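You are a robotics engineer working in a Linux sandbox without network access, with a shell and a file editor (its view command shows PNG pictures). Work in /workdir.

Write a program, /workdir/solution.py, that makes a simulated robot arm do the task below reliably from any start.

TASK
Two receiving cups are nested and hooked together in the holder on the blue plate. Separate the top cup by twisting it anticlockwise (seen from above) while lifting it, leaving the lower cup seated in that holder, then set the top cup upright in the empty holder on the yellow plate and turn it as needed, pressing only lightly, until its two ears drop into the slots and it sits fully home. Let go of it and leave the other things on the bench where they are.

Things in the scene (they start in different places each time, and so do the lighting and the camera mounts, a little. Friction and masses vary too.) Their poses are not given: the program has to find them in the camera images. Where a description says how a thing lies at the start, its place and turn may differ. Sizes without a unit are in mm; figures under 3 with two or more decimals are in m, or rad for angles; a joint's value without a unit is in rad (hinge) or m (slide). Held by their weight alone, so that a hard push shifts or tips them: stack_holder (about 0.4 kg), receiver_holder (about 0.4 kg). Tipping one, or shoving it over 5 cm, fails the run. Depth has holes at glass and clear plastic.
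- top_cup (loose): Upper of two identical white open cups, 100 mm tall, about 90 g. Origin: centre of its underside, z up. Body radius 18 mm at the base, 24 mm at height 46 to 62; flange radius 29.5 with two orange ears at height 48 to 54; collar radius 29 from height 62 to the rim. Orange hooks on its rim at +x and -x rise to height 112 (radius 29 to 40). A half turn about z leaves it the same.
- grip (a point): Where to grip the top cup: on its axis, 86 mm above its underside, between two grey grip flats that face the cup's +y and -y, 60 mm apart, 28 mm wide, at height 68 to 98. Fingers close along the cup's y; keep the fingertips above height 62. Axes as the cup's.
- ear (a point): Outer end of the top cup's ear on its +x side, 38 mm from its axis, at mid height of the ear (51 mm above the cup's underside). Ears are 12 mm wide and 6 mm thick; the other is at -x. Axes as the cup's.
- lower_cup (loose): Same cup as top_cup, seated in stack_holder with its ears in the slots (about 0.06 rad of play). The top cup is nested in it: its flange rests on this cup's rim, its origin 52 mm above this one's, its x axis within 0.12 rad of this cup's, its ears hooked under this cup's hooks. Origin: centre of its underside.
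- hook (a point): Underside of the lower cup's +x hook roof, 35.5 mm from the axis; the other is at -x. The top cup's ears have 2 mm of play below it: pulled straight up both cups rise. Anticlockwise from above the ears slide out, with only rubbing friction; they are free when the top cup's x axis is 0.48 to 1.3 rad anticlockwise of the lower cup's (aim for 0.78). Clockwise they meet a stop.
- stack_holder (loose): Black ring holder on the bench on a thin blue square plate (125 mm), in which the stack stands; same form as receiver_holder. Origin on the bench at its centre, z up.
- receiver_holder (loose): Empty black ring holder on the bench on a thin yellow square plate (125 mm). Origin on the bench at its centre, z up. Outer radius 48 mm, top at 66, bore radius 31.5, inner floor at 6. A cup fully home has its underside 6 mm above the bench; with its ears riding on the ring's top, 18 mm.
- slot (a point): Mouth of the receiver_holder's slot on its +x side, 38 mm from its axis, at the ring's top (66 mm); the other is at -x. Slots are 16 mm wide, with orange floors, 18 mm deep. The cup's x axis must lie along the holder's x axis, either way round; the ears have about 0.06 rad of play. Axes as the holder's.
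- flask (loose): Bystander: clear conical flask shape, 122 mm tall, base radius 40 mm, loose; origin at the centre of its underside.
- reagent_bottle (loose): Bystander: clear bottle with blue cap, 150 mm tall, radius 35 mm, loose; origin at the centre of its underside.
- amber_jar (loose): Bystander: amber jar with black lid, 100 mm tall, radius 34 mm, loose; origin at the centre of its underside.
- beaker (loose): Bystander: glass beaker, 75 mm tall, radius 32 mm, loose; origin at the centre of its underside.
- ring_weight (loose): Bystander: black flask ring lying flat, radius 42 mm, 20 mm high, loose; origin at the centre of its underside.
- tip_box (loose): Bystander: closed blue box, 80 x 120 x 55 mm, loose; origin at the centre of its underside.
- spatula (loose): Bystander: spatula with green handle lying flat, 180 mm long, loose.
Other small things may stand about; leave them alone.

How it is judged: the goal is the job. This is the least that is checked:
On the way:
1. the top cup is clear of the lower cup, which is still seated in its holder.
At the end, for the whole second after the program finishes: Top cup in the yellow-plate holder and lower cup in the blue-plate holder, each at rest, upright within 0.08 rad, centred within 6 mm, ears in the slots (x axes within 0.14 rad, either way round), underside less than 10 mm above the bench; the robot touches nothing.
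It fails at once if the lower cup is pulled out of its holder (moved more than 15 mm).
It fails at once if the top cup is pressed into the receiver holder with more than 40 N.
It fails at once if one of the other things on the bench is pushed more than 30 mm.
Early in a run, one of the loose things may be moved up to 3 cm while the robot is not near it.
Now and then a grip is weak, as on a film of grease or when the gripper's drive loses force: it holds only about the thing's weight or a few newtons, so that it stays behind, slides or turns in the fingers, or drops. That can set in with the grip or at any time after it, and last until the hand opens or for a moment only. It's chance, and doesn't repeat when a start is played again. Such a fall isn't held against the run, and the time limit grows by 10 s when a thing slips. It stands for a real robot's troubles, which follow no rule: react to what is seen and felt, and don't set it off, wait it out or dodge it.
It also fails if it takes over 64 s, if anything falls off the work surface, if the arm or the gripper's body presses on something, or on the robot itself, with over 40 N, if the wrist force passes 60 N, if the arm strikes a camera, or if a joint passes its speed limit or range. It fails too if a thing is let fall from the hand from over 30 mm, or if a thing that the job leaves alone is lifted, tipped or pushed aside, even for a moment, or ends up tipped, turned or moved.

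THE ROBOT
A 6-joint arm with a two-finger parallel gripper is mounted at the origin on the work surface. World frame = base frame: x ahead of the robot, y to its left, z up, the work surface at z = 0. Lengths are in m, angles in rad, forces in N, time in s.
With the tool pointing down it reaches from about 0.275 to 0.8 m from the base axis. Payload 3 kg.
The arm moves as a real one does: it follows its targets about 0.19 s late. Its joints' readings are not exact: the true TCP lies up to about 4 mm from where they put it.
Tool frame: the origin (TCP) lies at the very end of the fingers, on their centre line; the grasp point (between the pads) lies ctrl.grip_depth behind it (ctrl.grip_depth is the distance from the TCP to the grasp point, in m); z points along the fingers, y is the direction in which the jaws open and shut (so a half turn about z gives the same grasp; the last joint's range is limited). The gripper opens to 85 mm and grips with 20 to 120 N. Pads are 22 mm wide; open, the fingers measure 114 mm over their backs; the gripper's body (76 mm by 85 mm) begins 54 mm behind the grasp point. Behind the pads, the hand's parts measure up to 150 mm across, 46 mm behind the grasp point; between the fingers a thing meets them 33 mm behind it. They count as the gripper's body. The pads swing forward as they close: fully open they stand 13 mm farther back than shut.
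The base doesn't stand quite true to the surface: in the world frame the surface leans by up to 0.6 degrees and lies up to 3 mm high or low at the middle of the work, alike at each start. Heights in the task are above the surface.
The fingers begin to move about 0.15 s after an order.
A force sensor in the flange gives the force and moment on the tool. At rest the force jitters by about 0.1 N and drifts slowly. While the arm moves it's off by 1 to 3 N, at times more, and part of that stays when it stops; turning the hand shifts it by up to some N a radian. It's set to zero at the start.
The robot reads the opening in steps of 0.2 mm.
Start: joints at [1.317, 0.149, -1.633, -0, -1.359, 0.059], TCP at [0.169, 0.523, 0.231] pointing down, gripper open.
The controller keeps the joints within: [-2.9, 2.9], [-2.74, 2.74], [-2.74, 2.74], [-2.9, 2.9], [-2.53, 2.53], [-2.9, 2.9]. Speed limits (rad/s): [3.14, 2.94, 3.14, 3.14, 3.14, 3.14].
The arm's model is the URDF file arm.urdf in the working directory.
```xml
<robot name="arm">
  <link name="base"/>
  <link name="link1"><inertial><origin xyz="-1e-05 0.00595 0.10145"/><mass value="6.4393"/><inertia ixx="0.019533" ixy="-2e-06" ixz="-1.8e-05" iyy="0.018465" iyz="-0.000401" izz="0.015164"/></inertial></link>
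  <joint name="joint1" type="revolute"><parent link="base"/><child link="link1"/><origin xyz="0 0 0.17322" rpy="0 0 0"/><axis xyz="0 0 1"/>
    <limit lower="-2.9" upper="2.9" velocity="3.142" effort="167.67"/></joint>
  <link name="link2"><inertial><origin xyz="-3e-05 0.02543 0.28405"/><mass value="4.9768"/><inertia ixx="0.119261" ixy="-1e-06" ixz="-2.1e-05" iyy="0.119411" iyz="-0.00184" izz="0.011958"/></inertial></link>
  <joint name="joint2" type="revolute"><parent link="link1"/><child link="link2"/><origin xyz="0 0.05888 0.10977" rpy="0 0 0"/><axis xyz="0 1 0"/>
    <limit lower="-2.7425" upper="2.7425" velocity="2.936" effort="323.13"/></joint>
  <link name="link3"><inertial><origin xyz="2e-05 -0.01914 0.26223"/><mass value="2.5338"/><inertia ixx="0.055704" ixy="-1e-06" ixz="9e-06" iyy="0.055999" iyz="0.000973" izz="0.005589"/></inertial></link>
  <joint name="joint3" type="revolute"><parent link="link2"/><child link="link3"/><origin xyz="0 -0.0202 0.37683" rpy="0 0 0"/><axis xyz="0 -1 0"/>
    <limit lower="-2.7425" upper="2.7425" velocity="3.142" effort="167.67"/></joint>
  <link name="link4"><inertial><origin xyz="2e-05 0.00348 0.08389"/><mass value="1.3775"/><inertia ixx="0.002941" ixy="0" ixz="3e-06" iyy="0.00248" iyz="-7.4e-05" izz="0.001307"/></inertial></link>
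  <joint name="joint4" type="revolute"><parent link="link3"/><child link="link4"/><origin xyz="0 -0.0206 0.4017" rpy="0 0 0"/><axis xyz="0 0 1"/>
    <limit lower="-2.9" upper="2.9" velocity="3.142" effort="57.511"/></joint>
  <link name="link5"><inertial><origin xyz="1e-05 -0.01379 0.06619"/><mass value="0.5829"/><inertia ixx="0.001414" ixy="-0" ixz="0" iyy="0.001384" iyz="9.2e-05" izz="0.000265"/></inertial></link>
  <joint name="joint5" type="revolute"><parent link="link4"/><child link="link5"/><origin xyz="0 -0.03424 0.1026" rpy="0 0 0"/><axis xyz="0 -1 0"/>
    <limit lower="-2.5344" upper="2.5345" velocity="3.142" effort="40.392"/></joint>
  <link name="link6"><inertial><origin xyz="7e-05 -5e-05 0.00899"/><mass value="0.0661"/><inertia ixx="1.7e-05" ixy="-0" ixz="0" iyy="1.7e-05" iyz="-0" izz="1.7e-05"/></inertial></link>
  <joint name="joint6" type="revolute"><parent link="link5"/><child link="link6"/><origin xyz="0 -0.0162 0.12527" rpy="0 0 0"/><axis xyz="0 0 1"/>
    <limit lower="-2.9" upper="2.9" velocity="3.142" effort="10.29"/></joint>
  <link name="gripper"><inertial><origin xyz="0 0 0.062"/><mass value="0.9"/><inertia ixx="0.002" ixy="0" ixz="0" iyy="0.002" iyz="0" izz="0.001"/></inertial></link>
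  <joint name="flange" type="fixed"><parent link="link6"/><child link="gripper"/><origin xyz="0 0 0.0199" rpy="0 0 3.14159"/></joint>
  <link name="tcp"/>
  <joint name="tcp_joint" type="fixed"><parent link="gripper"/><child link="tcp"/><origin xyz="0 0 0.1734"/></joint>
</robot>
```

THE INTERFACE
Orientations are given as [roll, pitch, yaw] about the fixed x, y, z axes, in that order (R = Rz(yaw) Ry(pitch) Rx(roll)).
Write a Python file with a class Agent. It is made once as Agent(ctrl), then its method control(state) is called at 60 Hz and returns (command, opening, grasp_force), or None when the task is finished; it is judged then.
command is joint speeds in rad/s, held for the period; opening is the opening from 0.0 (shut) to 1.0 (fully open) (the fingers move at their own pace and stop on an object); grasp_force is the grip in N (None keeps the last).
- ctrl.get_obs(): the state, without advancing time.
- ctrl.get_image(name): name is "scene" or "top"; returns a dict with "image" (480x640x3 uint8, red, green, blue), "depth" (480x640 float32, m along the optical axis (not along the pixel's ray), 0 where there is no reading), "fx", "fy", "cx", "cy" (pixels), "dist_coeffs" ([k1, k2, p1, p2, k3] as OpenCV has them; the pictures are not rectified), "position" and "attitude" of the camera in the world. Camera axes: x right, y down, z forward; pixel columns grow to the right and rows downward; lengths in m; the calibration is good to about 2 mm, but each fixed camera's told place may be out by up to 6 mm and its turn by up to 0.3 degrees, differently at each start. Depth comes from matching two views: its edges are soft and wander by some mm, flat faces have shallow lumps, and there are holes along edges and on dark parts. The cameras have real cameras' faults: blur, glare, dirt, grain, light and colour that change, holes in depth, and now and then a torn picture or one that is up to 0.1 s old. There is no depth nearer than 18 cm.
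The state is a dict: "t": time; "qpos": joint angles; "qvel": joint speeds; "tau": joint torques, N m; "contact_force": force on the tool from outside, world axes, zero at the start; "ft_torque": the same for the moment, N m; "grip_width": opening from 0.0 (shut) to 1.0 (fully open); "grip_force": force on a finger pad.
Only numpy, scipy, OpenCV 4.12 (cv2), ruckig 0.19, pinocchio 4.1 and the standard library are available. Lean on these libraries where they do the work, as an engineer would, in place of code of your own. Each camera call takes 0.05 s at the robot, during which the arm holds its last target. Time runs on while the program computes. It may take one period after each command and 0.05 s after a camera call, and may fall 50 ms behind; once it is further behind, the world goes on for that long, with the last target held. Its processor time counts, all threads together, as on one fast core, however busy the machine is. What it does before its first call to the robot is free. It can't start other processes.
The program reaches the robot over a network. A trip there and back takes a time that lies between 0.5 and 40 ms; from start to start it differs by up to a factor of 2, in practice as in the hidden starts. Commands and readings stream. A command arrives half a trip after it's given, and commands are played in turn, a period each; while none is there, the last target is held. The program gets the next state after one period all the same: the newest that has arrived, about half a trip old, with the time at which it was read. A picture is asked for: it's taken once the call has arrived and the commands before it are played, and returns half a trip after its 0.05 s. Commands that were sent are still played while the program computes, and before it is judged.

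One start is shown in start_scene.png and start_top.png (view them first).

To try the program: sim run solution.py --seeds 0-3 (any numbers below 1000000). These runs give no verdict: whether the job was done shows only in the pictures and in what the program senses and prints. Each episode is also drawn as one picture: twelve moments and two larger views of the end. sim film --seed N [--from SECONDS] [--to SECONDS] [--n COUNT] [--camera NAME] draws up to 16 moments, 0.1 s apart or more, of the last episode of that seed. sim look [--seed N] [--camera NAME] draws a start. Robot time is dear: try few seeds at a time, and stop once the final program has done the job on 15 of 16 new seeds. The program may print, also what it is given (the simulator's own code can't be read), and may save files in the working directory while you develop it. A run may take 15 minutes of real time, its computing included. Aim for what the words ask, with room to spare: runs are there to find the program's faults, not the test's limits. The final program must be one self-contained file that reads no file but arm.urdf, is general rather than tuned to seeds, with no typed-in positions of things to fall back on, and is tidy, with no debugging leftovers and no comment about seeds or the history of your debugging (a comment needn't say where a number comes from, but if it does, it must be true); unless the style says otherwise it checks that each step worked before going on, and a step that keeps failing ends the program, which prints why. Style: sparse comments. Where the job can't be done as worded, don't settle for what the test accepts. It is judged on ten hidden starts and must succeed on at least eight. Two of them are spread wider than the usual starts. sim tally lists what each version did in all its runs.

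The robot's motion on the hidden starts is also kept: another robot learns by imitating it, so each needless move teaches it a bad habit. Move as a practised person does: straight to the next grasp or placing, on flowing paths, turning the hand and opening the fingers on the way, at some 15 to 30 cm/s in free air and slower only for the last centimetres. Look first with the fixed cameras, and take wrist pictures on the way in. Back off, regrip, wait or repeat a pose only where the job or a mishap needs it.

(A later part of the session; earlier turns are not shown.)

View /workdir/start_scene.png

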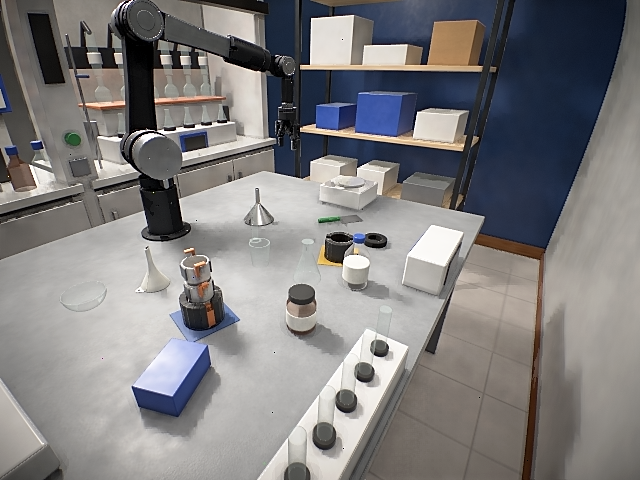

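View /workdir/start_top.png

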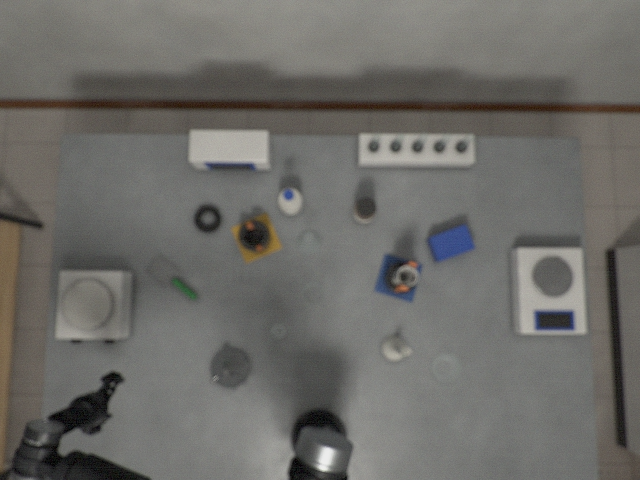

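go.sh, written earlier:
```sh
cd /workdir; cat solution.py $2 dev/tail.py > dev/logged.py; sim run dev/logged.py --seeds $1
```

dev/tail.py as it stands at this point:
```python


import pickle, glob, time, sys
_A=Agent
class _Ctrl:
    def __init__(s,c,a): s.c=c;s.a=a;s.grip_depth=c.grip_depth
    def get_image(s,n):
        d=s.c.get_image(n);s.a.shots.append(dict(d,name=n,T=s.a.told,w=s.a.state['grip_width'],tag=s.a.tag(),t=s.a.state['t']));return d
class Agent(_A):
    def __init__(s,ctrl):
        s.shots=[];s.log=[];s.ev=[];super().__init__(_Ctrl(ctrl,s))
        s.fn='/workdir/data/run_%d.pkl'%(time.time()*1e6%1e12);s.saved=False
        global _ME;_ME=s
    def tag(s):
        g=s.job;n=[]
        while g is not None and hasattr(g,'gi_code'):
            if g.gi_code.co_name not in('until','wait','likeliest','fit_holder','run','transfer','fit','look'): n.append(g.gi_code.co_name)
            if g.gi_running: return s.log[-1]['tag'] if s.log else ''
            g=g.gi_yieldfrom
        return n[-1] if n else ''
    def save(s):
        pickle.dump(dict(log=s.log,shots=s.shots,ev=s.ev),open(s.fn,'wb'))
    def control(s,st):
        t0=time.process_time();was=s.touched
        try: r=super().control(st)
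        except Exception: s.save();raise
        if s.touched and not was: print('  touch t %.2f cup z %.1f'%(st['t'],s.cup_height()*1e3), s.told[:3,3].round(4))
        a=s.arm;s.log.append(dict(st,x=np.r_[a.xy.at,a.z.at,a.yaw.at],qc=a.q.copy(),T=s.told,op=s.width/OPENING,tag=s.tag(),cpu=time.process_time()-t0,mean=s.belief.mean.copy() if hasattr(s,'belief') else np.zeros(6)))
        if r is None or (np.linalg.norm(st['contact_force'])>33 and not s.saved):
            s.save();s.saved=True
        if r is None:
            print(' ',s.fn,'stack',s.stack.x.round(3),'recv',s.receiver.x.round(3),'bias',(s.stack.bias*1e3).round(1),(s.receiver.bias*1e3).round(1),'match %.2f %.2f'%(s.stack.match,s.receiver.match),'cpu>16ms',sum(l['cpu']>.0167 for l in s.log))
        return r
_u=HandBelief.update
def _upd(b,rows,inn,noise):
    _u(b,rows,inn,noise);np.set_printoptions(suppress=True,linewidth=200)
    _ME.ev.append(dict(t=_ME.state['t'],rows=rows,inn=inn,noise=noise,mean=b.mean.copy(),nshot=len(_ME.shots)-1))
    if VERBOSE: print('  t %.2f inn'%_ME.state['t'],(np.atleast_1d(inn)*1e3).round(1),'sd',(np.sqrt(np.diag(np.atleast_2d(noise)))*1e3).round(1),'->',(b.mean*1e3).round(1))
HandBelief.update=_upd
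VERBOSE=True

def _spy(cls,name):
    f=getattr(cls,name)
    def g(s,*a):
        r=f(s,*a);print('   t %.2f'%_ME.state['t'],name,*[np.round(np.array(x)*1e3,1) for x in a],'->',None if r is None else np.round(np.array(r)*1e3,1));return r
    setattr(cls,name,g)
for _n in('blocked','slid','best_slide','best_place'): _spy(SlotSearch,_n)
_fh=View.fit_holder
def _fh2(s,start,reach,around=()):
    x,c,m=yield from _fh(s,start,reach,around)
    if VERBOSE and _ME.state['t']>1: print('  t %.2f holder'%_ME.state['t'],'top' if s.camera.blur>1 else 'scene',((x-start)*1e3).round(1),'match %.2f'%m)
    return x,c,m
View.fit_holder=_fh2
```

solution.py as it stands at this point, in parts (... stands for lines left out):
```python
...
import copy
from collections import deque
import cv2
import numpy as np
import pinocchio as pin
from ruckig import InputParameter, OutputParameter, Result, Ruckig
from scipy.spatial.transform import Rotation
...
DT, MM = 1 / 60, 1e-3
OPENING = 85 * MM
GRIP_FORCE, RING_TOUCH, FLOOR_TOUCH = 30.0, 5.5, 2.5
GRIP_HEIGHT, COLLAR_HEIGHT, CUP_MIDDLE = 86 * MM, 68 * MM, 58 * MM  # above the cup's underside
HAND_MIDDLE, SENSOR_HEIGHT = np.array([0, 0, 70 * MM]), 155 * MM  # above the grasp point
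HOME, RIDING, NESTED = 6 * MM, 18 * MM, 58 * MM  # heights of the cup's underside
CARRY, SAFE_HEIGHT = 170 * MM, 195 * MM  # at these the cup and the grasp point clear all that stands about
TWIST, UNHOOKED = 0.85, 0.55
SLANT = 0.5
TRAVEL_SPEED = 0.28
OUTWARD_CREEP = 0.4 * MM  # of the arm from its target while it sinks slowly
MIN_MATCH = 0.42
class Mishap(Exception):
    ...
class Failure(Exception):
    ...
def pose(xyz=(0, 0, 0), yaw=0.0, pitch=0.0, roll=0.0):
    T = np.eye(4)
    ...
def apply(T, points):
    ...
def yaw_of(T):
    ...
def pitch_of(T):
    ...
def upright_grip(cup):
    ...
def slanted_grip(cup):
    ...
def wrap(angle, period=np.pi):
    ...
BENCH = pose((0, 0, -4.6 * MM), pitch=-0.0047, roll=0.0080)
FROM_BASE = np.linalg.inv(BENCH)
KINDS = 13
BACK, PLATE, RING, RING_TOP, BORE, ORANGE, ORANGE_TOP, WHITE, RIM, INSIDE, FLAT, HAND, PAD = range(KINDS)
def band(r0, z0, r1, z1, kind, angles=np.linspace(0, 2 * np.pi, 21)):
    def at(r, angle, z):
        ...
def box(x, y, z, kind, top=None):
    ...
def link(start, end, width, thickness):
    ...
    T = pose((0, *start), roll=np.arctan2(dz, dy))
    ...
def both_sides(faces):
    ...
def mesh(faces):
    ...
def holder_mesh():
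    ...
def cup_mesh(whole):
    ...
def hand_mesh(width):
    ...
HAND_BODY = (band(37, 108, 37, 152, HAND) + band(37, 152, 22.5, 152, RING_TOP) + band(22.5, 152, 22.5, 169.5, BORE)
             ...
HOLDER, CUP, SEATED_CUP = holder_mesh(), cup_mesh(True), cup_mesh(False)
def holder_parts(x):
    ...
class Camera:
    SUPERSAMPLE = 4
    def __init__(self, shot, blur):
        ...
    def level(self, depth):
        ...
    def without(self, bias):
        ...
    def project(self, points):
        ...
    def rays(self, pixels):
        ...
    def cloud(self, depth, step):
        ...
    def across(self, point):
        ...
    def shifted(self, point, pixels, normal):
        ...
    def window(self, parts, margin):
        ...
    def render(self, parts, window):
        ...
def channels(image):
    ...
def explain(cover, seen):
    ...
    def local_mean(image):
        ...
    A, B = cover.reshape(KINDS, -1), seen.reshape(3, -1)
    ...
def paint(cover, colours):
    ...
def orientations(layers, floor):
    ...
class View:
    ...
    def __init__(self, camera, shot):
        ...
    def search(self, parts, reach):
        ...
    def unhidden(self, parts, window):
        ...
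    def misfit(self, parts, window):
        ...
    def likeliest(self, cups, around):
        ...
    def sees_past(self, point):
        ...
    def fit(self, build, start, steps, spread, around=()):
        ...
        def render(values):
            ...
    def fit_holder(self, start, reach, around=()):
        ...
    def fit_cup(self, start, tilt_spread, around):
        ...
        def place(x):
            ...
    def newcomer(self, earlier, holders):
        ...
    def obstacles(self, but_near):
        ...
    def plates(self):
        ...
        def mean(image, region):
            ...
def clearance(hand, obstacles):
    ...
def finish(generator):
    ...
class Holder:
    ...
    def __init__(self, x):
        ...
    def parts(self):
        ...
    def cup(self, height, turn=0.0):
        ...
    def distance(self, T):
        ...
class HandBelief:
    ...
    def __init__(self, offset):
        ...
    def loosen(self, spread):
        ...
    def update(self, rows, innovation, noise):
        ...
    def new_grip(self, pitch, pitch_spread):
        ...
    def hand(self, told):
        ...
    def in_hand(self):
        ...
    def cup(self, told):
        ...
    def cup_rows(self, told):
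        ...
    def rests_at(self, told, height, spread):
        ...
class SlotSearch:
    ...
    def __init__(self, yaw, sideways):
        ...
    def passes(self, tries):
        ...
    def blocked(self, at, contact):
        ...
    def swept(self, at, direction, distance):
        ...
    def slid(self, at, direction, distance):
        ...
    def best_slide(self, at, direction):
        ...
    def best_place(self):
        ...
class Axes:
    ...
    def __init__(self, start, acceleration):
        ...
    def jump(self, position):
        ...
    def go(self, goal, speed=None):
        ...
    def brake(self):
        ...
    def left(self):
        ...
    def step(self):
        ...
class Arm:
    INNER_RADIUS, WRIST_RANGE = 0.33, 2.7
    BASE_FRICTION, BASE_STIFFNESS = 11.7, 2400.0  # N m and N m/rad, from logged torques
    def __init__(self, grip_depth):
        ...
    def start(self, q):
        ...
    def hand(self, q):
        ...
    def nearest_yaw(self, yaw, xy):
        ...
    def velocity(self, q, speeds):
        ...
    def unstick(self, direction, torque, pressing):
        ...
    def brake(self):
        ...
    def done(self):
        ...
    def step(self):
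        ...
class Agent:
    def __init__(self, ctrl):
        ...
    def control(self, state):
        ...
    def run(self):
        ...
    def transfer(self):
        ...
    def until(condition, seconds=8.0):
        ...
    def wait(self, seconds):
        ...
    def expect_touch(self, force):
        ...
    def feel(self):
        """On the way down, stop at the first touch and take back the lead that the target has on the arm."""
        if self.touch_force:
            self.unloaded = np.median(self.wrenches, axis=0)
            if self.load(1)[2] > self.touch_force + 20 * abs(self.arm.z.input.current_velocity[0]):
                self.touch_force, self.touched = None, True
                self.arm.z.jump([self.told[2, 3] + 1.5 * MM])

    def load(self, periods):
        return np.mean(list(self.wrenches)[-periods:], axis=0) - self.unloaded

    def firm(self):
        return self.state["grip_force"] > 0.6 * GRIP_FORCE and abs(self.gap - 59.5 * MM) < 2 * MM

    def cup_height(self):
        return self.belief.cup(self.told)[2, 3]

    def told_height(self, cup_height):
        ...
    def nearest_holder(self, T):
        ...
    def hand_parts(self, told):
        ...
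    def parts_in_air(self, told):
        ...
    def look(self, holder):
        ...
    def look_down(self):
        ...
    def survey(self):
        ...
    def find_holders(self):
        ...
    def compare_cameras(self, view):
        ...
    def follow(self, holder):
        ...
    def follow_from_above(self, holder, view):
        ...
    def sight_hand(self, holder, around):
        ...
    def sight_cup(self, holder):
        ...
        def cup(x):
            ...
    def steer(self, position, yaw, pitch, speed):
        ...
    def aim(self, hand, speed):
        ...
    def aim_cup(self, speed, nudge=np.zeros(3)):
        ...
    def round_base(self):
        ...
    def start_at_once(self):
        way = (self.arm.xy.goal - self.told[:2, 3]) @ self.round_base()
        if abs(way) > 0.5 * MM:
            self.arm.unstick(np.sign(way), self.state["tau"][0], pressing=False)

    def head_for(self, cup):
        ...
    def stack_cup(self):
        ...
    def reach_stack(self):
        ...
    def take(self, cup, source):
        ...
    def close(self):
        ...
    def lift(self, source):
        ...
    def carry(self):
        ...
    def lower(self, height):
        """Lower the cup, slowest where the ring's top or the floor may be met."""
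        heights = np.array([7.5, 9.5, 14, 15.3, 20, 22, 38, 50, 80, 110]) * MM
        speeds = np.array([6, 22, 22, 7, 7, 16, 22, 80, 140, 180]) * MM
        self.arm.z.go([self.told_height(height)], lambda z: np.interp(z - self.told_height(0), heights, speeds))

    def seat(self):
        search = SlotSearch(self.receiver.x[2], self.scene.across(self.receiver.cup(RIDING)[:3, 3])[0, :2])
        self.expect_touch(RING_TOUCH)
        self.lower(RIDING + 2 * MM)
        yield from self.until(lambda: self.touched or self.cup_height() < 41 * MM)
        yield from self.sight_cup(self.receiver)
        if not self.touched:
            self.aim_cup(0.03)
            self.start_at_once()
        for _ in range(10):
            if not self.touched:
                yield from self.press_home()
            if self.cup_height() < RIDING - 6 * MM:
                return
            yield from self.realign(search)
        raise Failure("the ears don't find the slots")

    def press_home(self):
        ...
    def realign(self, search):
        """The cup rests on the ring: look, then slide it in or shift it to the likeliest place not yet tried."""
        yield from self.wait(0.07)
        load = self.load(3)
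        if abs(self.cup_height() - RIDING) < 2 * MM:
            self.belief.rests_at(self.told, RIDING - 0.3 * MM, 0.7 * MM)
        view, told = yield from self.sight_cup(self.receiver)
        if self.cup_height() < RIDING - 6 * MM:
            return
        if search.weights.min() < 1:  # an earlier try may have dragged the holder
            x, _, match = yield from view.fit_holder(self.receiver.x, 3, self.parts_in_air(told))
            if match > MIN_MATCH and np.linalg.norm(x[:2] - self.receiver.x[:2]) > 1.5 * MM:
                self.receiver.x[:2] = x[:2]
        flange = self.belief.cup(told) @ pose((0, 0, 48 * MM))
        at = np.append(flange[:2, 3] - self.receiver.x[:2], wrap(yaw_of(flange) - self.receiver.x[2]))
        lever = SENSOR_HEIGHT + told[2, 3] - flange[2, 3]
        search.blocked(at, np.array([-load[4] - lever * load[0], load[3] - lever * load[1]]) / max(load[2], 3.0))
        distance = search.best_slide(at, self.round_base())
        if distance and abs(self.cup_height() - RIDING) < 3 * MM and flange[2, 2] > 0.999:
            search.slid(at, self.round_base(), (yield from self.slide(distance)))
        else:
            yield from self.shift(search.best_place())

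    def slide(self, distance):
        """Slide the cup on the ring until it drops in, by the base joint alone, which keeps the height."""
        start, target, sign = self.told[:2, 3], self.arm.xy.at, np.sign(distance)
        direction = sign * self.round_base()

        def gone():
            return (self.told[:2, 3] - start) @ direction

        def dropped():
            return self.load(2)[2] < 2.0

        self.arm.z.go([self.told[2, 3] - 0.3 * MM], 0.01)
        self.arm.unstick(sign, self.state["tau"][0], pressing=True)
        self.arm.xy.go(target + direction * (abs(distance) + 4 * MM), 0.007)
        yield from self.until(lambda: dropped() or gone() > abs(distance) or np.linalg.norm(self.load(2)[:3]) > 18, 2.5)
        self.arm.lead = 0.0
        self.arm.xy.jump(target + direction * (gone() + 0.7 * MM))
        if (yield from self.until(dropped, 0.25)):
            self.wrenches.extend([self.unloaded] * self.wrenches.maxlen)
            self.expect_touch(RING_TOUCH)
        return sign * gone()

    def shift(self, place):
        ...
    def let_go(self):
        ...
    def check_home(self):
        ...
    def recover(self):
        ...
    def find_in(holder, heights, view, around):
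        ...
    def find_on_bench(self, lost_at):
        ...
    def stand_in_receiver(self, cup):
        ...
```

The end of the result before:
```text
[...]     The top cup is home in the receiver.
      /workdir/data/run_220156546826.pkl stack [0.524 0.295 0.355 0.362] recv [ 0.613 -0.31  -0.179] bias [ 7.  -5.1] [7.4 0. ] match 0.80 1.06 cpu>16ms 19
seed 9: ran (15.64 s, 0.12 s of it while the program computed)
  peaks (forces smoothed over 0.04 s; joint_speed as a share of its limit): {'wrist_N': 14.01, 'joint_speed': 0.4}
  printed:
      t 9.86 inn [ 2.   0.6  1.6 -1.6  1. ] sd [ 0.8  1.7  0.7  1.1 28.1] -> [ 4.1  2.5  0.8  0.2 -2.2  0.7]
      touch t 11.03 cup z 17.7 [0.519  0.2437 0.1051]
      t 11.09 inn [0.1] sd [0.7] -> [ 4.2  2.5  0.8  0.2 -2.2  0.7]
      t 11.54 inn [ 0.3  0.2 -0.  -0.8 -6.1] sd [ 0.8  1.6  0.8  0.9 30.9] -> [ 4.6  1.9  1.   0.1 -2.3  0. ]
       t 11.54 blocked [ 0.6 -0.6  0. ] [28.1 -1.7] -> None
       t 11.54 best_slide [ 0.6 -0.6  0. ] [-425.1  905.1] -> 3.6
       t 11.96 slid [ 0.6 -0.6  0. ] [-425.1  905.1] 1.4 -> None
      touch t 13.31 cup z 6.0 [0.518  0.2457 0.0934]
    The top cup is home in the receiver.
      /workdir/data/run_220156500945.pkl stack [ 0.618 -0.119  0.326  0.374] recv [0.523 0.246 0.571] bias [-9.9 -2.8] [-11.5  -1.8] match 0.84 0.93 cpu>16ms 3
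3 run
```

```bash
cd /workdir; python3 - <<'E'
import pickle,numpy as np
np.set_printoptions(precision=2,suppress=True,linewidth=200)
L=pickle.load(open('/workdir/data/run_220156390511.pkl','rb'))['log']
for l in L[::3]:
    if 10.0<l['t']<13: print(round(l['t'],2),l['tag'][:6],(l['T'][:3,3]*1e3),l['x'][:3]*1e3,l['contact_force'],l['ft_torque'],((l['qc']-l['qpos'])*1e3)[[0,1,2,4]],l['tau'][[0,1,2,4]])
E
```

```text
10.03 press_ [599.36 201.39 119.61] [598.97 201.24 115.25] [ 0.14 -1.88 -0.62] [-0.04 -0.01 -0.01] [ 0.02  4.65 -3.11  6.49] [ 11.71 -10.7    7.97   2.29]
10.08 press_ [599.34 201.38 118.6 ] [599.27 201.55 114.35] [ 0.38 -1.89 -1.02] [-0.05  0.   -0.01] [ 0.29  5.08 -2.29  6.74] [ 11.7  -10.86   8.01   2.31]
10.13 press_ [599.32 201.39 117.61] [600.06 202.41 113.46] [ 0.17 -1.57 -1.27] [-0.06  0.01 -0.01] [1.09 7.38 1.08 5.86] [ 11.8  -10.61   8.22   2.32]
10.18 press_ [599.38 201.44 116.66] [600.75 203.14 112.58] [-0.68 -2.34 -1.51] [-0.07  0.02 -0.01] [1.72 9.29 3.89 4.89] [12.12 -8.63  9.26  2.29]
10.23 press_ [599.52 201.67 115.68] [600.88 203.28 111.73] [ 0.32 -1.44 -1.43] [-0.06 -0.   -0.01] [1.57 9.1  3.91 4.68] [12.19 -7.19 12.26  2.21]
10.28 press_ [599.45 201.9  114.32] [600.88 203.28 110.89] [ 0.33 -1.72 -0.69] [-0.05 -0.01 -0.01] [1.19 7.86 3.35 4.89] [11.87 -8.99 15.64  2.24]
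10.33 press_ [599.29 202.13 112.82] [600.88 203.28 110.06] [ 0.05 -2.54 -1.33] [-0.07 -0.01 -0.02] [0.75 6.43 2.83 5.22] [ 11.58 -11.6   17.91   2.31]
10.38 press_ [599.24 202.32 111.52] [600.88 203.28 109.25] [-0.57 -2.52 -0.71] [-0.06  0.02 -0.  ] [0.44 5.26 2.31 5.39] [ 11.51 -12.88  19.5    2.31]
10.43 press_ [599.3  202.5  110.45] [600.88 203.28 108.49] [ 0.26 -1.84 -0.7 ] [-0.05  0.   -0.01] [0.21 4.43 1.84 5.34] [ 11.56 -12.92  20.61   2.28]
10.48 press_ [599.47 202.64 109.65] [600.88 203.28 107.95] [-0.02 -1.69 -0.72] [-0.03  0.   -0.  ] [0.09 3.76 1.47 4.87] [ 11.6  -12.44  21.44   2.29]
10.53 press_ [599.67 202.76 109.01] [600.88 203.28 107.48] [ 0.   -1.85 -0.48] [-0.05 -0.   -0.02] [0.02 3.28 1.18 4.32] [ 11.64 -12.11  22.09   2.24]
10.58 press_ [599.88 202.86 108.5 ] [600.88 203.28 107.12] [-0.01 -1.71 -0.73] [-0.05  0.   -0.01] [-0.    2.86  0.95  3.71] [ 11.67 -11.93  22.59   2.25]
10.63 press_ [600.08 202.95 108.05] [600.88 203.28 106.78] [-0.11 -2.36 -0.4 ] [-0.05 -0.01 -0.02] [-0.01  2.53  0.72  3.19] [ 11.69 -11.9   23.09   2.23]
10.68 press_ [600.22 203.   107.66] [600.88 203.28 106.43] [-0.04 -2.   -0.37] [-0.05 -0.01 -0.02] [-0.01  2.34  0.56  2.87] [ 11.7  -11.84  23.51   2.24]
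10.73 press_ [600.38 203.05 107.37] [600.88 203.28 106.08] [ 0.24 -2.49 -0.72] [-0.06  0.   -0.02] [-0.01  2.25  0.3   2.68] [ 11.69 -11.73  23.82   2.24]
10.78 press_ [600.5  203.11 107.08] [600.88 203.28 105.73] [-0.24 -2.53 -0.56] [-0.06  0.01 -0.02] [-0.01  2.19  0.08  2.57] [ 11.69 -11.62  24.06   2.26]
10.83 press_ [600.63 203.12 106.78] [600.88 203.28 105.38] [ 0.1  -1.99 -0.15] [-0.05 -0.01 -0.01] [ 0.03  2.12 -0.12  2.47] [ 11.73 -11.54  24.19   2.26]
10.88 press_ [600.75 203.19 106.57] [600.88 203.28 105.03] [-0.17 -2.07 -0.35] [-0.05 -0.01 -0.02] [ 0.01  2.17 -0.35  2.43] [ 11.73 -11.5   24.2    2.27]
10.93 press_ [600.84 203.24 106.3 ] [600.88 203.28 104.68] [ 0.52 -1.85 -0.29] [-0.04 -0.01 -0.02] [-0.01  2.15 -0.55  2.44] [ 11.74 -11.48  24.12   2.26]
10.98 press_ [600.97 203.26 106.05] [600.88 203.28 104.33] [ 0.43 -1.64 -0.57] [-0.05 -0.01 -0.02] [ 0.03  2.15 -0.78  2.42] [ 11.75 -11.5   23.94   2.26]
11.03 press_ [601.07 203.3  105.78] [600.88 203.28 103.98] [ 0.72 -1.88 -0.81] [-0.05 -0.   -0.01] [ 0.03  2.13 -0.99  2.39] [ 11.78 -11.51  23.67   2.26]
11.08 press_ [601.17 203.34 105.52] [600.88 203.28 103.63] [ 0.37 -1.69 -1.07] [-0.05  0.   -0.02] [ 0.03  2.12 -1.2   2.41] [ 11.81 -11.53  23.28   2.26]
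11.13 press_ [601.26 203.38 105.25] [600.88 203.28 103.28] [ 0.28 -1.94 -0.94] [-0.06  0.   -0.02] [ 0.02  2.1  -1.4   2.39] [ 11.83 -11.53  22.8    2.26]
11.18 press_ [601.38 203.41 105.04] [600.88 203.28 102.93] [-0.38 -2.45  0.89] [-0.09  0.09 -0.02] [ 0.03  2.14 -1.66  2.46] [ 11.84 -11.3   22.21   2.35]
11.23 press_ [601.4  203.42 104.86] [600.88 203.28 102.58] [-0.97 -2.19  3.61] [-0.15  0.23 -0.03] [ 0.03  2.23 -1.88  2.85] [11.87 -9.99 21.52  2.66]
11.28 realig [601.44 203.43 104.76] [600.88 203.28 106.3 ] [-1.31 -2.68  5.8 ] [-0.2   0.33 -0.04] [ 0.01 -2.18  0.37 -3.88] [11.89 -8.26 20.7   2.92]
11.33 sight_ [601.51 203.49 104.64] [600.88 203.28 106.3 ] [-0.61 -2.26  3.99] [-0.01  0.12 -0.06] [-0.03 -2.36  0.39 -4.3 ] [ 11.89 -12.19  21.34   2.44]
11.43 sight_ [601.56 203.5  104.67] [600.88 203.28 106.3 ] [-0.32 -2.09  3.34] [ 0.02  0.08 -0.06] [-0.02 -2.31  0.41 -4.47] [ 11.86 -21.47  23.26   0.94]
11.48 sight_ [601.57 203.51 104.68] [600.88 203.28 106.3 ] [-0.26 -2.1   3.77] [ 0.02  0.09 -0.06] [-0.01 -2.32  0.37 -4.46] [ 11.87 -24.33  23.84   0.23]
11.53 sight_ [601.57 203.51 104.68] [600.88 203.28 106.3 ] [-0.18 -2.    3.7 ] [ 0.02  0.08 -0.06] [-0.01 -2.3   0.39 -4.47] [ 11.86 -26.94  24.36  -0.41]
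11.58 sight_ [601.56 203.51 104.66] [600.88 203.28 106.3 ] [-0.01 -2.07  3.48] [ 0.02  0.09 -0.06] [-0.01 -2.33  0.38 -4.46] [ 11.85 -29.47  24.83  -1.01]
11.63 sight_ [601.56 203.51 104.67] [600.88 203.28 106.3 ] [-0.1  -2.35  3.61] [ 0.02  0.09 -0.07] [-0.03 -2.32  0.39 -4.44] [ 11.86 -32.03  25.29  -1.57]
11.68 sight_ [601.55 203.51 104.66] [600.88 203.28 106.3 ] [-0.23 -2.23  3.67] [ 0.03  0.09 -0.06] [-0.03 -2.33  0.4  -4.46] [ 11.86 -34.6   25.77  -2.14]
11.73 sight_ [601.56 203.5  104.68] [600.88 203.28 106.3 ] [-0.22 -2.24  3.66] [ 0.02  0.09 -0.06] [-0.01 -2.29  0.39 -4.44] [ 11.84 -37.17  26.2   -2.66]
11.78 slide [601.45 203.46 104.68] [600.88 203.28 106.3 ] [ 1.68 -1.42  2.95] [ 0.14 -0.27 -0.04] [-0.01 -2.32  0.35 -4.  ] [ 11.85 -39.78  26.65  -2.65]
11.83 slide [601.32 203.41 104.67] [600.78 203.5  106.05] [ 1.99 -1.06  2.96] [ 0.18 -0.32 -0.03] [ 0.39 -2.11  0.13 -3.1 ] [ 11.82 -42.36  27.08  -2.92]
11.88 slide [601.2  203.36 104.71] [600.67 203.84 105.56] [ 1.18 -0.59  3.29] [ 0.18 -0.31 -0.03] [ 0.94 -1.5  -0.22 -1.7 ] [ 12.05 -44.77  27.35  -2.91]
11.93 slide [601.03 203.28 104.7 ] [600.56 204.17 105.06] [ 1.67 -0.95  3.66] [ 0.16 -0.3  -0.03] [ 1.5  -0.95 -0.5  -0.25] [ 12.89 -46.16  27.41  -2.78]
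11.98 slide [600.96 203.26 104.69] [600.45 204.5  104.57] [ 1.62 -1.14  3.4 ] [ 0.15 -0.3  -0.03] [ 2.07 -0.41 -0.79  0.83] [ 14.09 -46.73  27.24  -2.76]
12.03 slide [600.9  203.36 104.67] [600.34 204.83 104.38] [ 1.37 -3.21  3.23] [-0.29 -0.3  -0.04] [ 2.41 -0.19 -0.86  1.19] [ 12.94 -46.69  26.92  -2.57]
12.08 press_ [600.73 203.71 104.63] [600.51 204.38 104.38] [ 0.41 -3.15  0.47] [-0.2   0.02 -0.01] [ 1.07 -0.18 -0.77  1.25] [ 12.25 -46.59  26.56  -2.29]
12.13 press_ [600.58 204.11 104.6 ] [600.51 204.38 104.16] [ 0.57 -2.36 -0.46] [-0.1  -0.01 -0.02] [ 0.4   0.04 -0.88  1.62] [ 11.55 -46.94  26.35  -2.02]
12.18 press_ [600.48 204.44 104.61] [600.51 204.38 103.81] [ 0.75 -2.71 -1.15] [-0.06 -0.01 -0.02] [-0.13  0.47 -1.09  2.21] [ 11.   -47.23  26.13  -1.77]
12.23 press_ [600.43 204.57 104.61] [600.51 204.38 103.46] [ 0.78 -2.63 -1.26] [-0.07 -0.02 -0.02] [-0.36  0.85 -1.32  2.85] [ 11.28 -46.89  25.77  -1.48]
12.28 press_ [600.41 204.59 104.6 ] [600.51 204.38 103.11] [ 1.13 -2.77 -1.3 ] [-0.08 -0.01 -0.02] [-0.4   1.25 -1.51  3.46] [ 11.39 -46.03  25.27  -1.06]
12.33 press_ [600.43 204.59 104.6 ] [600.51 204.38 102.76] [ 1.25 -2.69 -1.19] [-0.08 -0.02 -0.03] [-0.38  1.64 -1.75  4.07] [ 11.19 -44.77  24.64  -0.58]
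12.38 press_ [600.42 204.6  104.62] [600.51 204.38 102.41] [ 0.83 -2.49 -0.96] [-0.07 -0.02 -0.03] [-0.4   2.09 -1.95  4.7 ] [ 11.   -43.13  23.91   0.01]
12.43 press_ [600.42 204.59 104.6 ] [600.51 204.38 101.95] [ 0.64 -2.79 -1.05] [-0.07 -0.01 -0.02] [-0.37  2.57 -2.23  5.5 ] [ 10.85 -41.11  23.09   0.64]
12.48 press_ [600.42 204.57 104.6 ] [600.51 204.38 101.24] [ 0.84 -2.51 -1.18] [-0.07 -0.01 -0.03] [-0.35  3.42 -2.64  6.76] [ 10.68 -38.57  22.11   1.36]
12.53 press_ [600.42 204.59 104.6 ] [600.51 204.38 100.2 ] [ 0.92 -2.68 -0.92] [-0.08 -0.01 -0.03] [-0.37  4.61 -3.28  8.57] [ 10.51 -35.03  20.9    2.24]
12.58 press_ [600.5  204.6  104.59] [600.51 204.38  99.1 ] [ 0.38 -2.9  -1.5 ] [-0.08  0.02 -0.02] [-0.33  5.87 -3.92 10.22] [ 10.36 -29.91  19.29   2.85]
12.63 press_ [601.09 204.84 104.59] [600.51 204.38  98.  ] [ 0.9  -1.85 -1.19] [-0.06 -0.   -0.02] [-0.32  7.15 -4.56 10.01] [ 10.23 -23.17  17.28   2.47]
12.68 press_ [601.83 205.14 104.59] [600.51 204.38  96.9 ] [ 1.   -1.23 -0.85] [-0.04 -0.01 -0.02] [-0.34  8.43 -5.19  9.27] [ 10.07 -15.1   14.9    2.22]
12.73 press_ [602.48 205.4  104.62] [600.51 204.38  95.83] [ 0.09 -1.72 -0.44] [-0.05  0.   -0.01] [-0.33  9.71 -5.82  8.85] [ 9.94 -5.81 12.2   2.3 ]
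12.78 press_ [602.88 205.54 104.3 ] [600.51 204.38  95.21] [-1.41 -2.34  3.5 ] [-0.24  0.28 -0.04] [-0.31  9.92 -6.2   8.23] [ 9.79 -4.89  9.19  2.67]
12.83 realig [603.04 205.58 103.52] [600.51 204.38 105.57] [-1.07 -3.27  1.86] [-0.15  0.14 -0.01] [ -0.38  -3.37  -0.1  -11.15] [ 9.71 -4.8   6.34  3.31]
12.93 sight_ [602.93 205.55 102.48] [600.51 204.38 105.57] [-0.37 -1.47 -0.17] [ 0.04  0.11 -0.01] [ -0.39  -4.8    0.19 -12.16] [  9.23 -30.43  11.34  -0.89]
12.98 sight_ [602.9  205.56 102.46] [600.51 204.38 105.57] [-0.12 -1.3  -0.62] [ 0.04  0.11 -0.  ] [ -0.42  -4.82   0.2  -12.12] [  9.03 -37.14  12.33  -2.8 ]
```

```bash
cd /workdir; python3 - <<'E'
s=open('solution.py').read()
def rep(a,b):
    global s
    assert s.count(a)==1,(s.count(a),a)
    s=s.replace(a,b)
rep("self.arm.z.jump([self.told[2, 3] + 1.5 * MM])","self.arm.z.jump([self.told[2, 3] - 0.3 * MM])")
rep("""        self.arm.z.go([self.told[2, 3] - 0.3 * MM], 0.01)
        self.arm.unstick""","""        self.arm.unstick""")
rep("""        self.arm.z.go([self.told_height(height)], lambda z: np.interp(z - self.told_height(0), heights, speeds))
""","""
        def pace(target):
            return np.interp([target - self.told_height(0), self.cup_height() - 1.7 * MM], heights, speeds).min()

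        self.arm.z.go([self.told_height(height)], pace)
""")
rep("""
        def dropped():
            return self.load(2)[2] < 2.0

""","\n")
rep("""lambda: dropped() or gone() > abs(distance) or np.linalg.norm(self.load(2)[:3]) > 18, 2.5)""","""lambda: self.free() or gone() > abs(distance) or np.linalg.norm(self.load(2)[:3]) > 18, 2.5)""")
rep("""        if (yield from self.until(dropped, 0.25)):
            self.wrenches.extend([self.unloaded] * self.wrenches.maxlen)
            self.expect_touch(RING_TOUCH)
        return sign * gone()
""","""        yield from self.drops_in(0.25)
        return sign * gone()

    def drops_in(self, seconds):
        if (yield from self.until(self.free, seconds)):
            self.wrenches.extend([self.unloaded] * self.wrenches.maxlen)
            self.expect_touch(RING_TOUCH)
        return not self.touched
""")
rep("""        yield from self.wait(0.07)
        load = self.load(3)
""","""        if (yield from self.drops_in(0.12)):
            return
        load = self.load(4)
""")
rep("""        if self.cup_height() < RIDING - 6 * MM:
            return
        if search.weights""","""        if self.cup_height() < RIDING - 6 * MM or (yield from self.drops_in(DT)):
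            return
        if search.weights""")
rep("""    def firm(self):""","""    def free(self):
        return self.load(2)[2] < 2.0

    def firm(self):""")
open('solution.py','w').write(s)
E
bash dev/go.sh 7-7 | grep -v 'drawn\|t [1-8]\.';  bash dev/go.sh 14-14 | grep -v 'drawn\|t [1-8]\.'; sed -i 's/^VERBOSE=True/VERBOSE=False/' dev/tail.py;  bash dev/go.sh 16-21 | grep -v 'drawn'
```

```text
seed 7: ran (16.01 s, 0.07 s of it while the program computed)
  peaks (forces smoothed over 0.04 s; joint_speed as a share of its limit): {'wrist_N': 12.34, 'joint_speed': 0.39}
  printed:
      t 10.03 inn [-2.1 -0.3 -2.7 -1.2 -0.7] sd [ 0.8  1.7  0.6  1.  24.2] -> [-8.1 -2.8 -0.5  1.3 -0.8  2.3]
      touch t 11.28 cup z 17.5 [0.6013 0.2033 0.1048]
      t 11.39 inn [0.3] sd [0.7] -> [-8.1 -2.8 -0.5  1.3 -0.8  2.3]
      t 11.84 inn [-0.1 -0.1 -0.3 -0.7  2. ] sd [ 0.8  1.7  0.6  0.9 26.7] -> [-7.9 -3.4 -0.4  1.2 -0.9  2.5]
       t 11.86 blocked [ 0.2 -0.6 -0. ] [-9.  -6.6] -> None
       t 11.86 best_slide [ 0.2 -0.6 -0. ] [-320.3  947.3] -> 3.6
       t 12.19 slid [ 0.2 -0.6 -0. ] [-320.3  947.3] 0.6 -> None
      touch t 13.66 cup z 6.0 [0.6009 0.2048 0.0933]
    The top cup is home in the receiver.
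      /workdir/data/run_220228931391.pkl stack [ 0.472 -0.21  -0.34  -0.23 ] recv [0.594 0.201 0.452] bias [6.9 0.2] [ 9.1 -0. ] match 0.80 0.81 cpu>16ms 2
1 run
seed 14: ran (16.75 s, 0.07 s of it while the program computed)
  peaks (forces smoothed over 0.04 s; joint_speed as a share of its limit): {'wrist_N': 17.67, 'joint_speed': 0.4}
  printed:
      t 9.03 holder scene [-0.1  0.1 10.4] match 0.88
      t 10.63 inn [-1.   0.7 -1.1 -1.6  1.8] sd [ 0.8  1.8  0.6  1.2 23.9] -> [-10.    6.2  -0.4   2.1  -0.9   1. ]
      touch t 11.77 cup z 17.7 [0.651  0.2529 0.105 ]
      t 11.88 inn [0.] sd [0.7] -> [-10.    6.2  -0.4   2.1  -0.9   1. ]
      t 12.33 inn [-0.1  0.3 -0.3 -0.8  0.4] sd [ 0.9  1.7  0.7  1.1 30. ] -> [-9.9  5.8 -0.2  2.  -1.1  1.1]
       t 12.35 blocked [ 0.1 -0.4 -0. ] [13.8  3.4] -> None
       t 12.35 best_slide [ 0.1 -0.4 -0. ] [-362.1  932.2] -> 3.6
       t 12.95 slid [ 0.1 -0.4 -0. ] [-362.1  932.2] 2.4 -> None
      touch t 14.40 cup z 6.3 [0.6499 0.2558 0.0936]
    The top cup is home in the receiver.
      /workdir/data/run_220268098724.pkl stack [ 0.427 -0.257  0.45   0.474] recv [0.643 0.26  0.304] bias [ 1.6 -5.9] [ 3.2 -4.5] match 0.84 0.97 cpu>16ms 2
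1 run
seed 16: ran (14.31 s, 0.07 s of it while the program computed)
  peaks (forces smoothed over 0.04 s; joint_speed as a share of its limit): {'wrist_N': 10.34, 'joint_speed': 0.4}
  printed:
      touch t 11.96 cup z 6.0 [0.4919 0.1365 0.0933]
    The top cup is home in the receiver.
      /workdir/data/run_220313842779.pkl stack [ 0.598 -0.177 -0.184 -0.128] recv [0.485 0.134 0.493] bias [9.1 0.4] [10.5 -0.8] match 0.87 0.87 cpu>16ms 2
seed 17: ran (13.91 s, 0.1 s of it while the program computed)
  peaks (forces smoothed over 0.04 s; joint_speed as a share of its limit): {'wrist_N': 11.91, 'joint_speed': 0.4}
  printed:
      touch t 11.56 cup z 8.7 [ 0.4963 -0.3443  0.096 ]
    The top cup is home in the receiver.
      /workdir/data/run_220313067779.pkl stack [ 0.641  0.139 -0.149 -0.095] recv [ 0.491 -0.34   0.155] bias [ 5.7 -7.7] [ 7.5 -5.8] match 0.76 0.98 cpu>16ms 3
seed 18: ran (16.41 s, 0.13 s of it while the program computed)
  peaks (forces smoothed over 0.04 s; joint_speed as a share of its limit): {'wrist_N': 13.28, 'joint_speed': 0.39}
  printed:
      touch t 11.76 cup z 17.5 [0.5708 0.2898 0.1048]
       t 12.34 blocked [ 0.4 -0.2  0. ] [ 23.2 -10.3] -> None
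       t 12.34 best_slide [ 0.4 -0.2  0. ] [-452.7  891.7] -> 3.6
       t 12.66 slid [ 0.4 -0.2  0. ] [-452.7  891.7] 0.5 -> None
      touch t 14.06 cup z 6.0 [0.5702 0.291  0.0933]
    The top cup is home in the receiver.
      /workdir/data/run_220313978247.pkl stack [ 0.539 -0.235 -0.503 -0.407] recv [0.568 0.287 0.108] bias [3.4 1.9] [5.1 3.4] match 0.80 0.96 cpu>16ms 1
seed 19: ran (14.16 s, 0.08 s of it while the program computed)
  peaks (forces smoothed over 0.04 s; joint_speed as a share of its limit): {'wrist_N': 15.01, 'joint_speed': 0.4}
  printed:
      touch t 11.81 cup z 6.1 [0.4543 0.1509 0.0934]
    The top cup is home in the receiver.
      /workdir/data/run_220313556545.pkl stack [ 0.493 -0.177 -0.527 -0.468] recv [0.457 0.154 0.058] bias [-8.6  0. ] [-8.4  2.5] match 0.89 0.98 cpu>16ms 2
seed 20: ran (19.13 s, 0.16 s of it while the program computed)
  peaks (forces smoothed over 0.04 s; joint_speed as a share of its limit): {'wrist_N': 13.24, 'joint_speed': 0.39}
  printed:
      touch t 11.32 cup z 17.8 [0.5203 0.0699 0.1051]
       t 11.90 blocked [ 0.4 -1.   0.5] [ 1.5 -8.5] -> None
       t 11.90 best_slide [ 0.4 -1.   0.5] [-133.1  991.1] -> 3.6
       t 12.25 slid [ 0.4 -1.   0.5] [-133.1  991.1] 1.0 -> None
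      touch t 12.82 cup z 17.4 [0.5212 0.0719 0.1047]
       t 13.62 blocked [1.5 0.7 0.9] [16.2 -7.2] -> None
       t 13.62 best_slide [1.5 0.7 0.9] [-136.7  990.6] -> 0.0
       t 13.62 best_place -> [-1.4  1.9  0.6]
      touch t 16.78 cup z 6.1 [0.5185 0.0731 0.0933]
    The top cup is home in the receiver.
      /workdir/data/run_220346823138.pkl stack [ 0.407 -0.301  0.021  0.116] recv [0.518 0.073 0.686] bias [-3.8 -5.1] [-0.4 -1.9] match 0.80 0.92 cpu>16ms 2
seed 21: ran (13.33 s, 0.16 s of it while the program computed)
  peaks (forces smoothed over 0.04 s; joint_speed as a share of its limit): {'wrist_N': 12.97, 'joint_speed': 0.4}
  printed:
      touch t 10.98 cup z 6.1 [ 0.5145 -0.081   0.0934]
    The top cup is home in the receiver.
      /workdir/data/run_220347592476.pkl stack [ 0.606  0.111 -0.493 -0.449] recv [ 0.511 -0.081 -0.547] bias [ 0.3 -7.5] [ 0.9 -6.4] match 0.62 0.80 cpu>16ms 1
6 run
```

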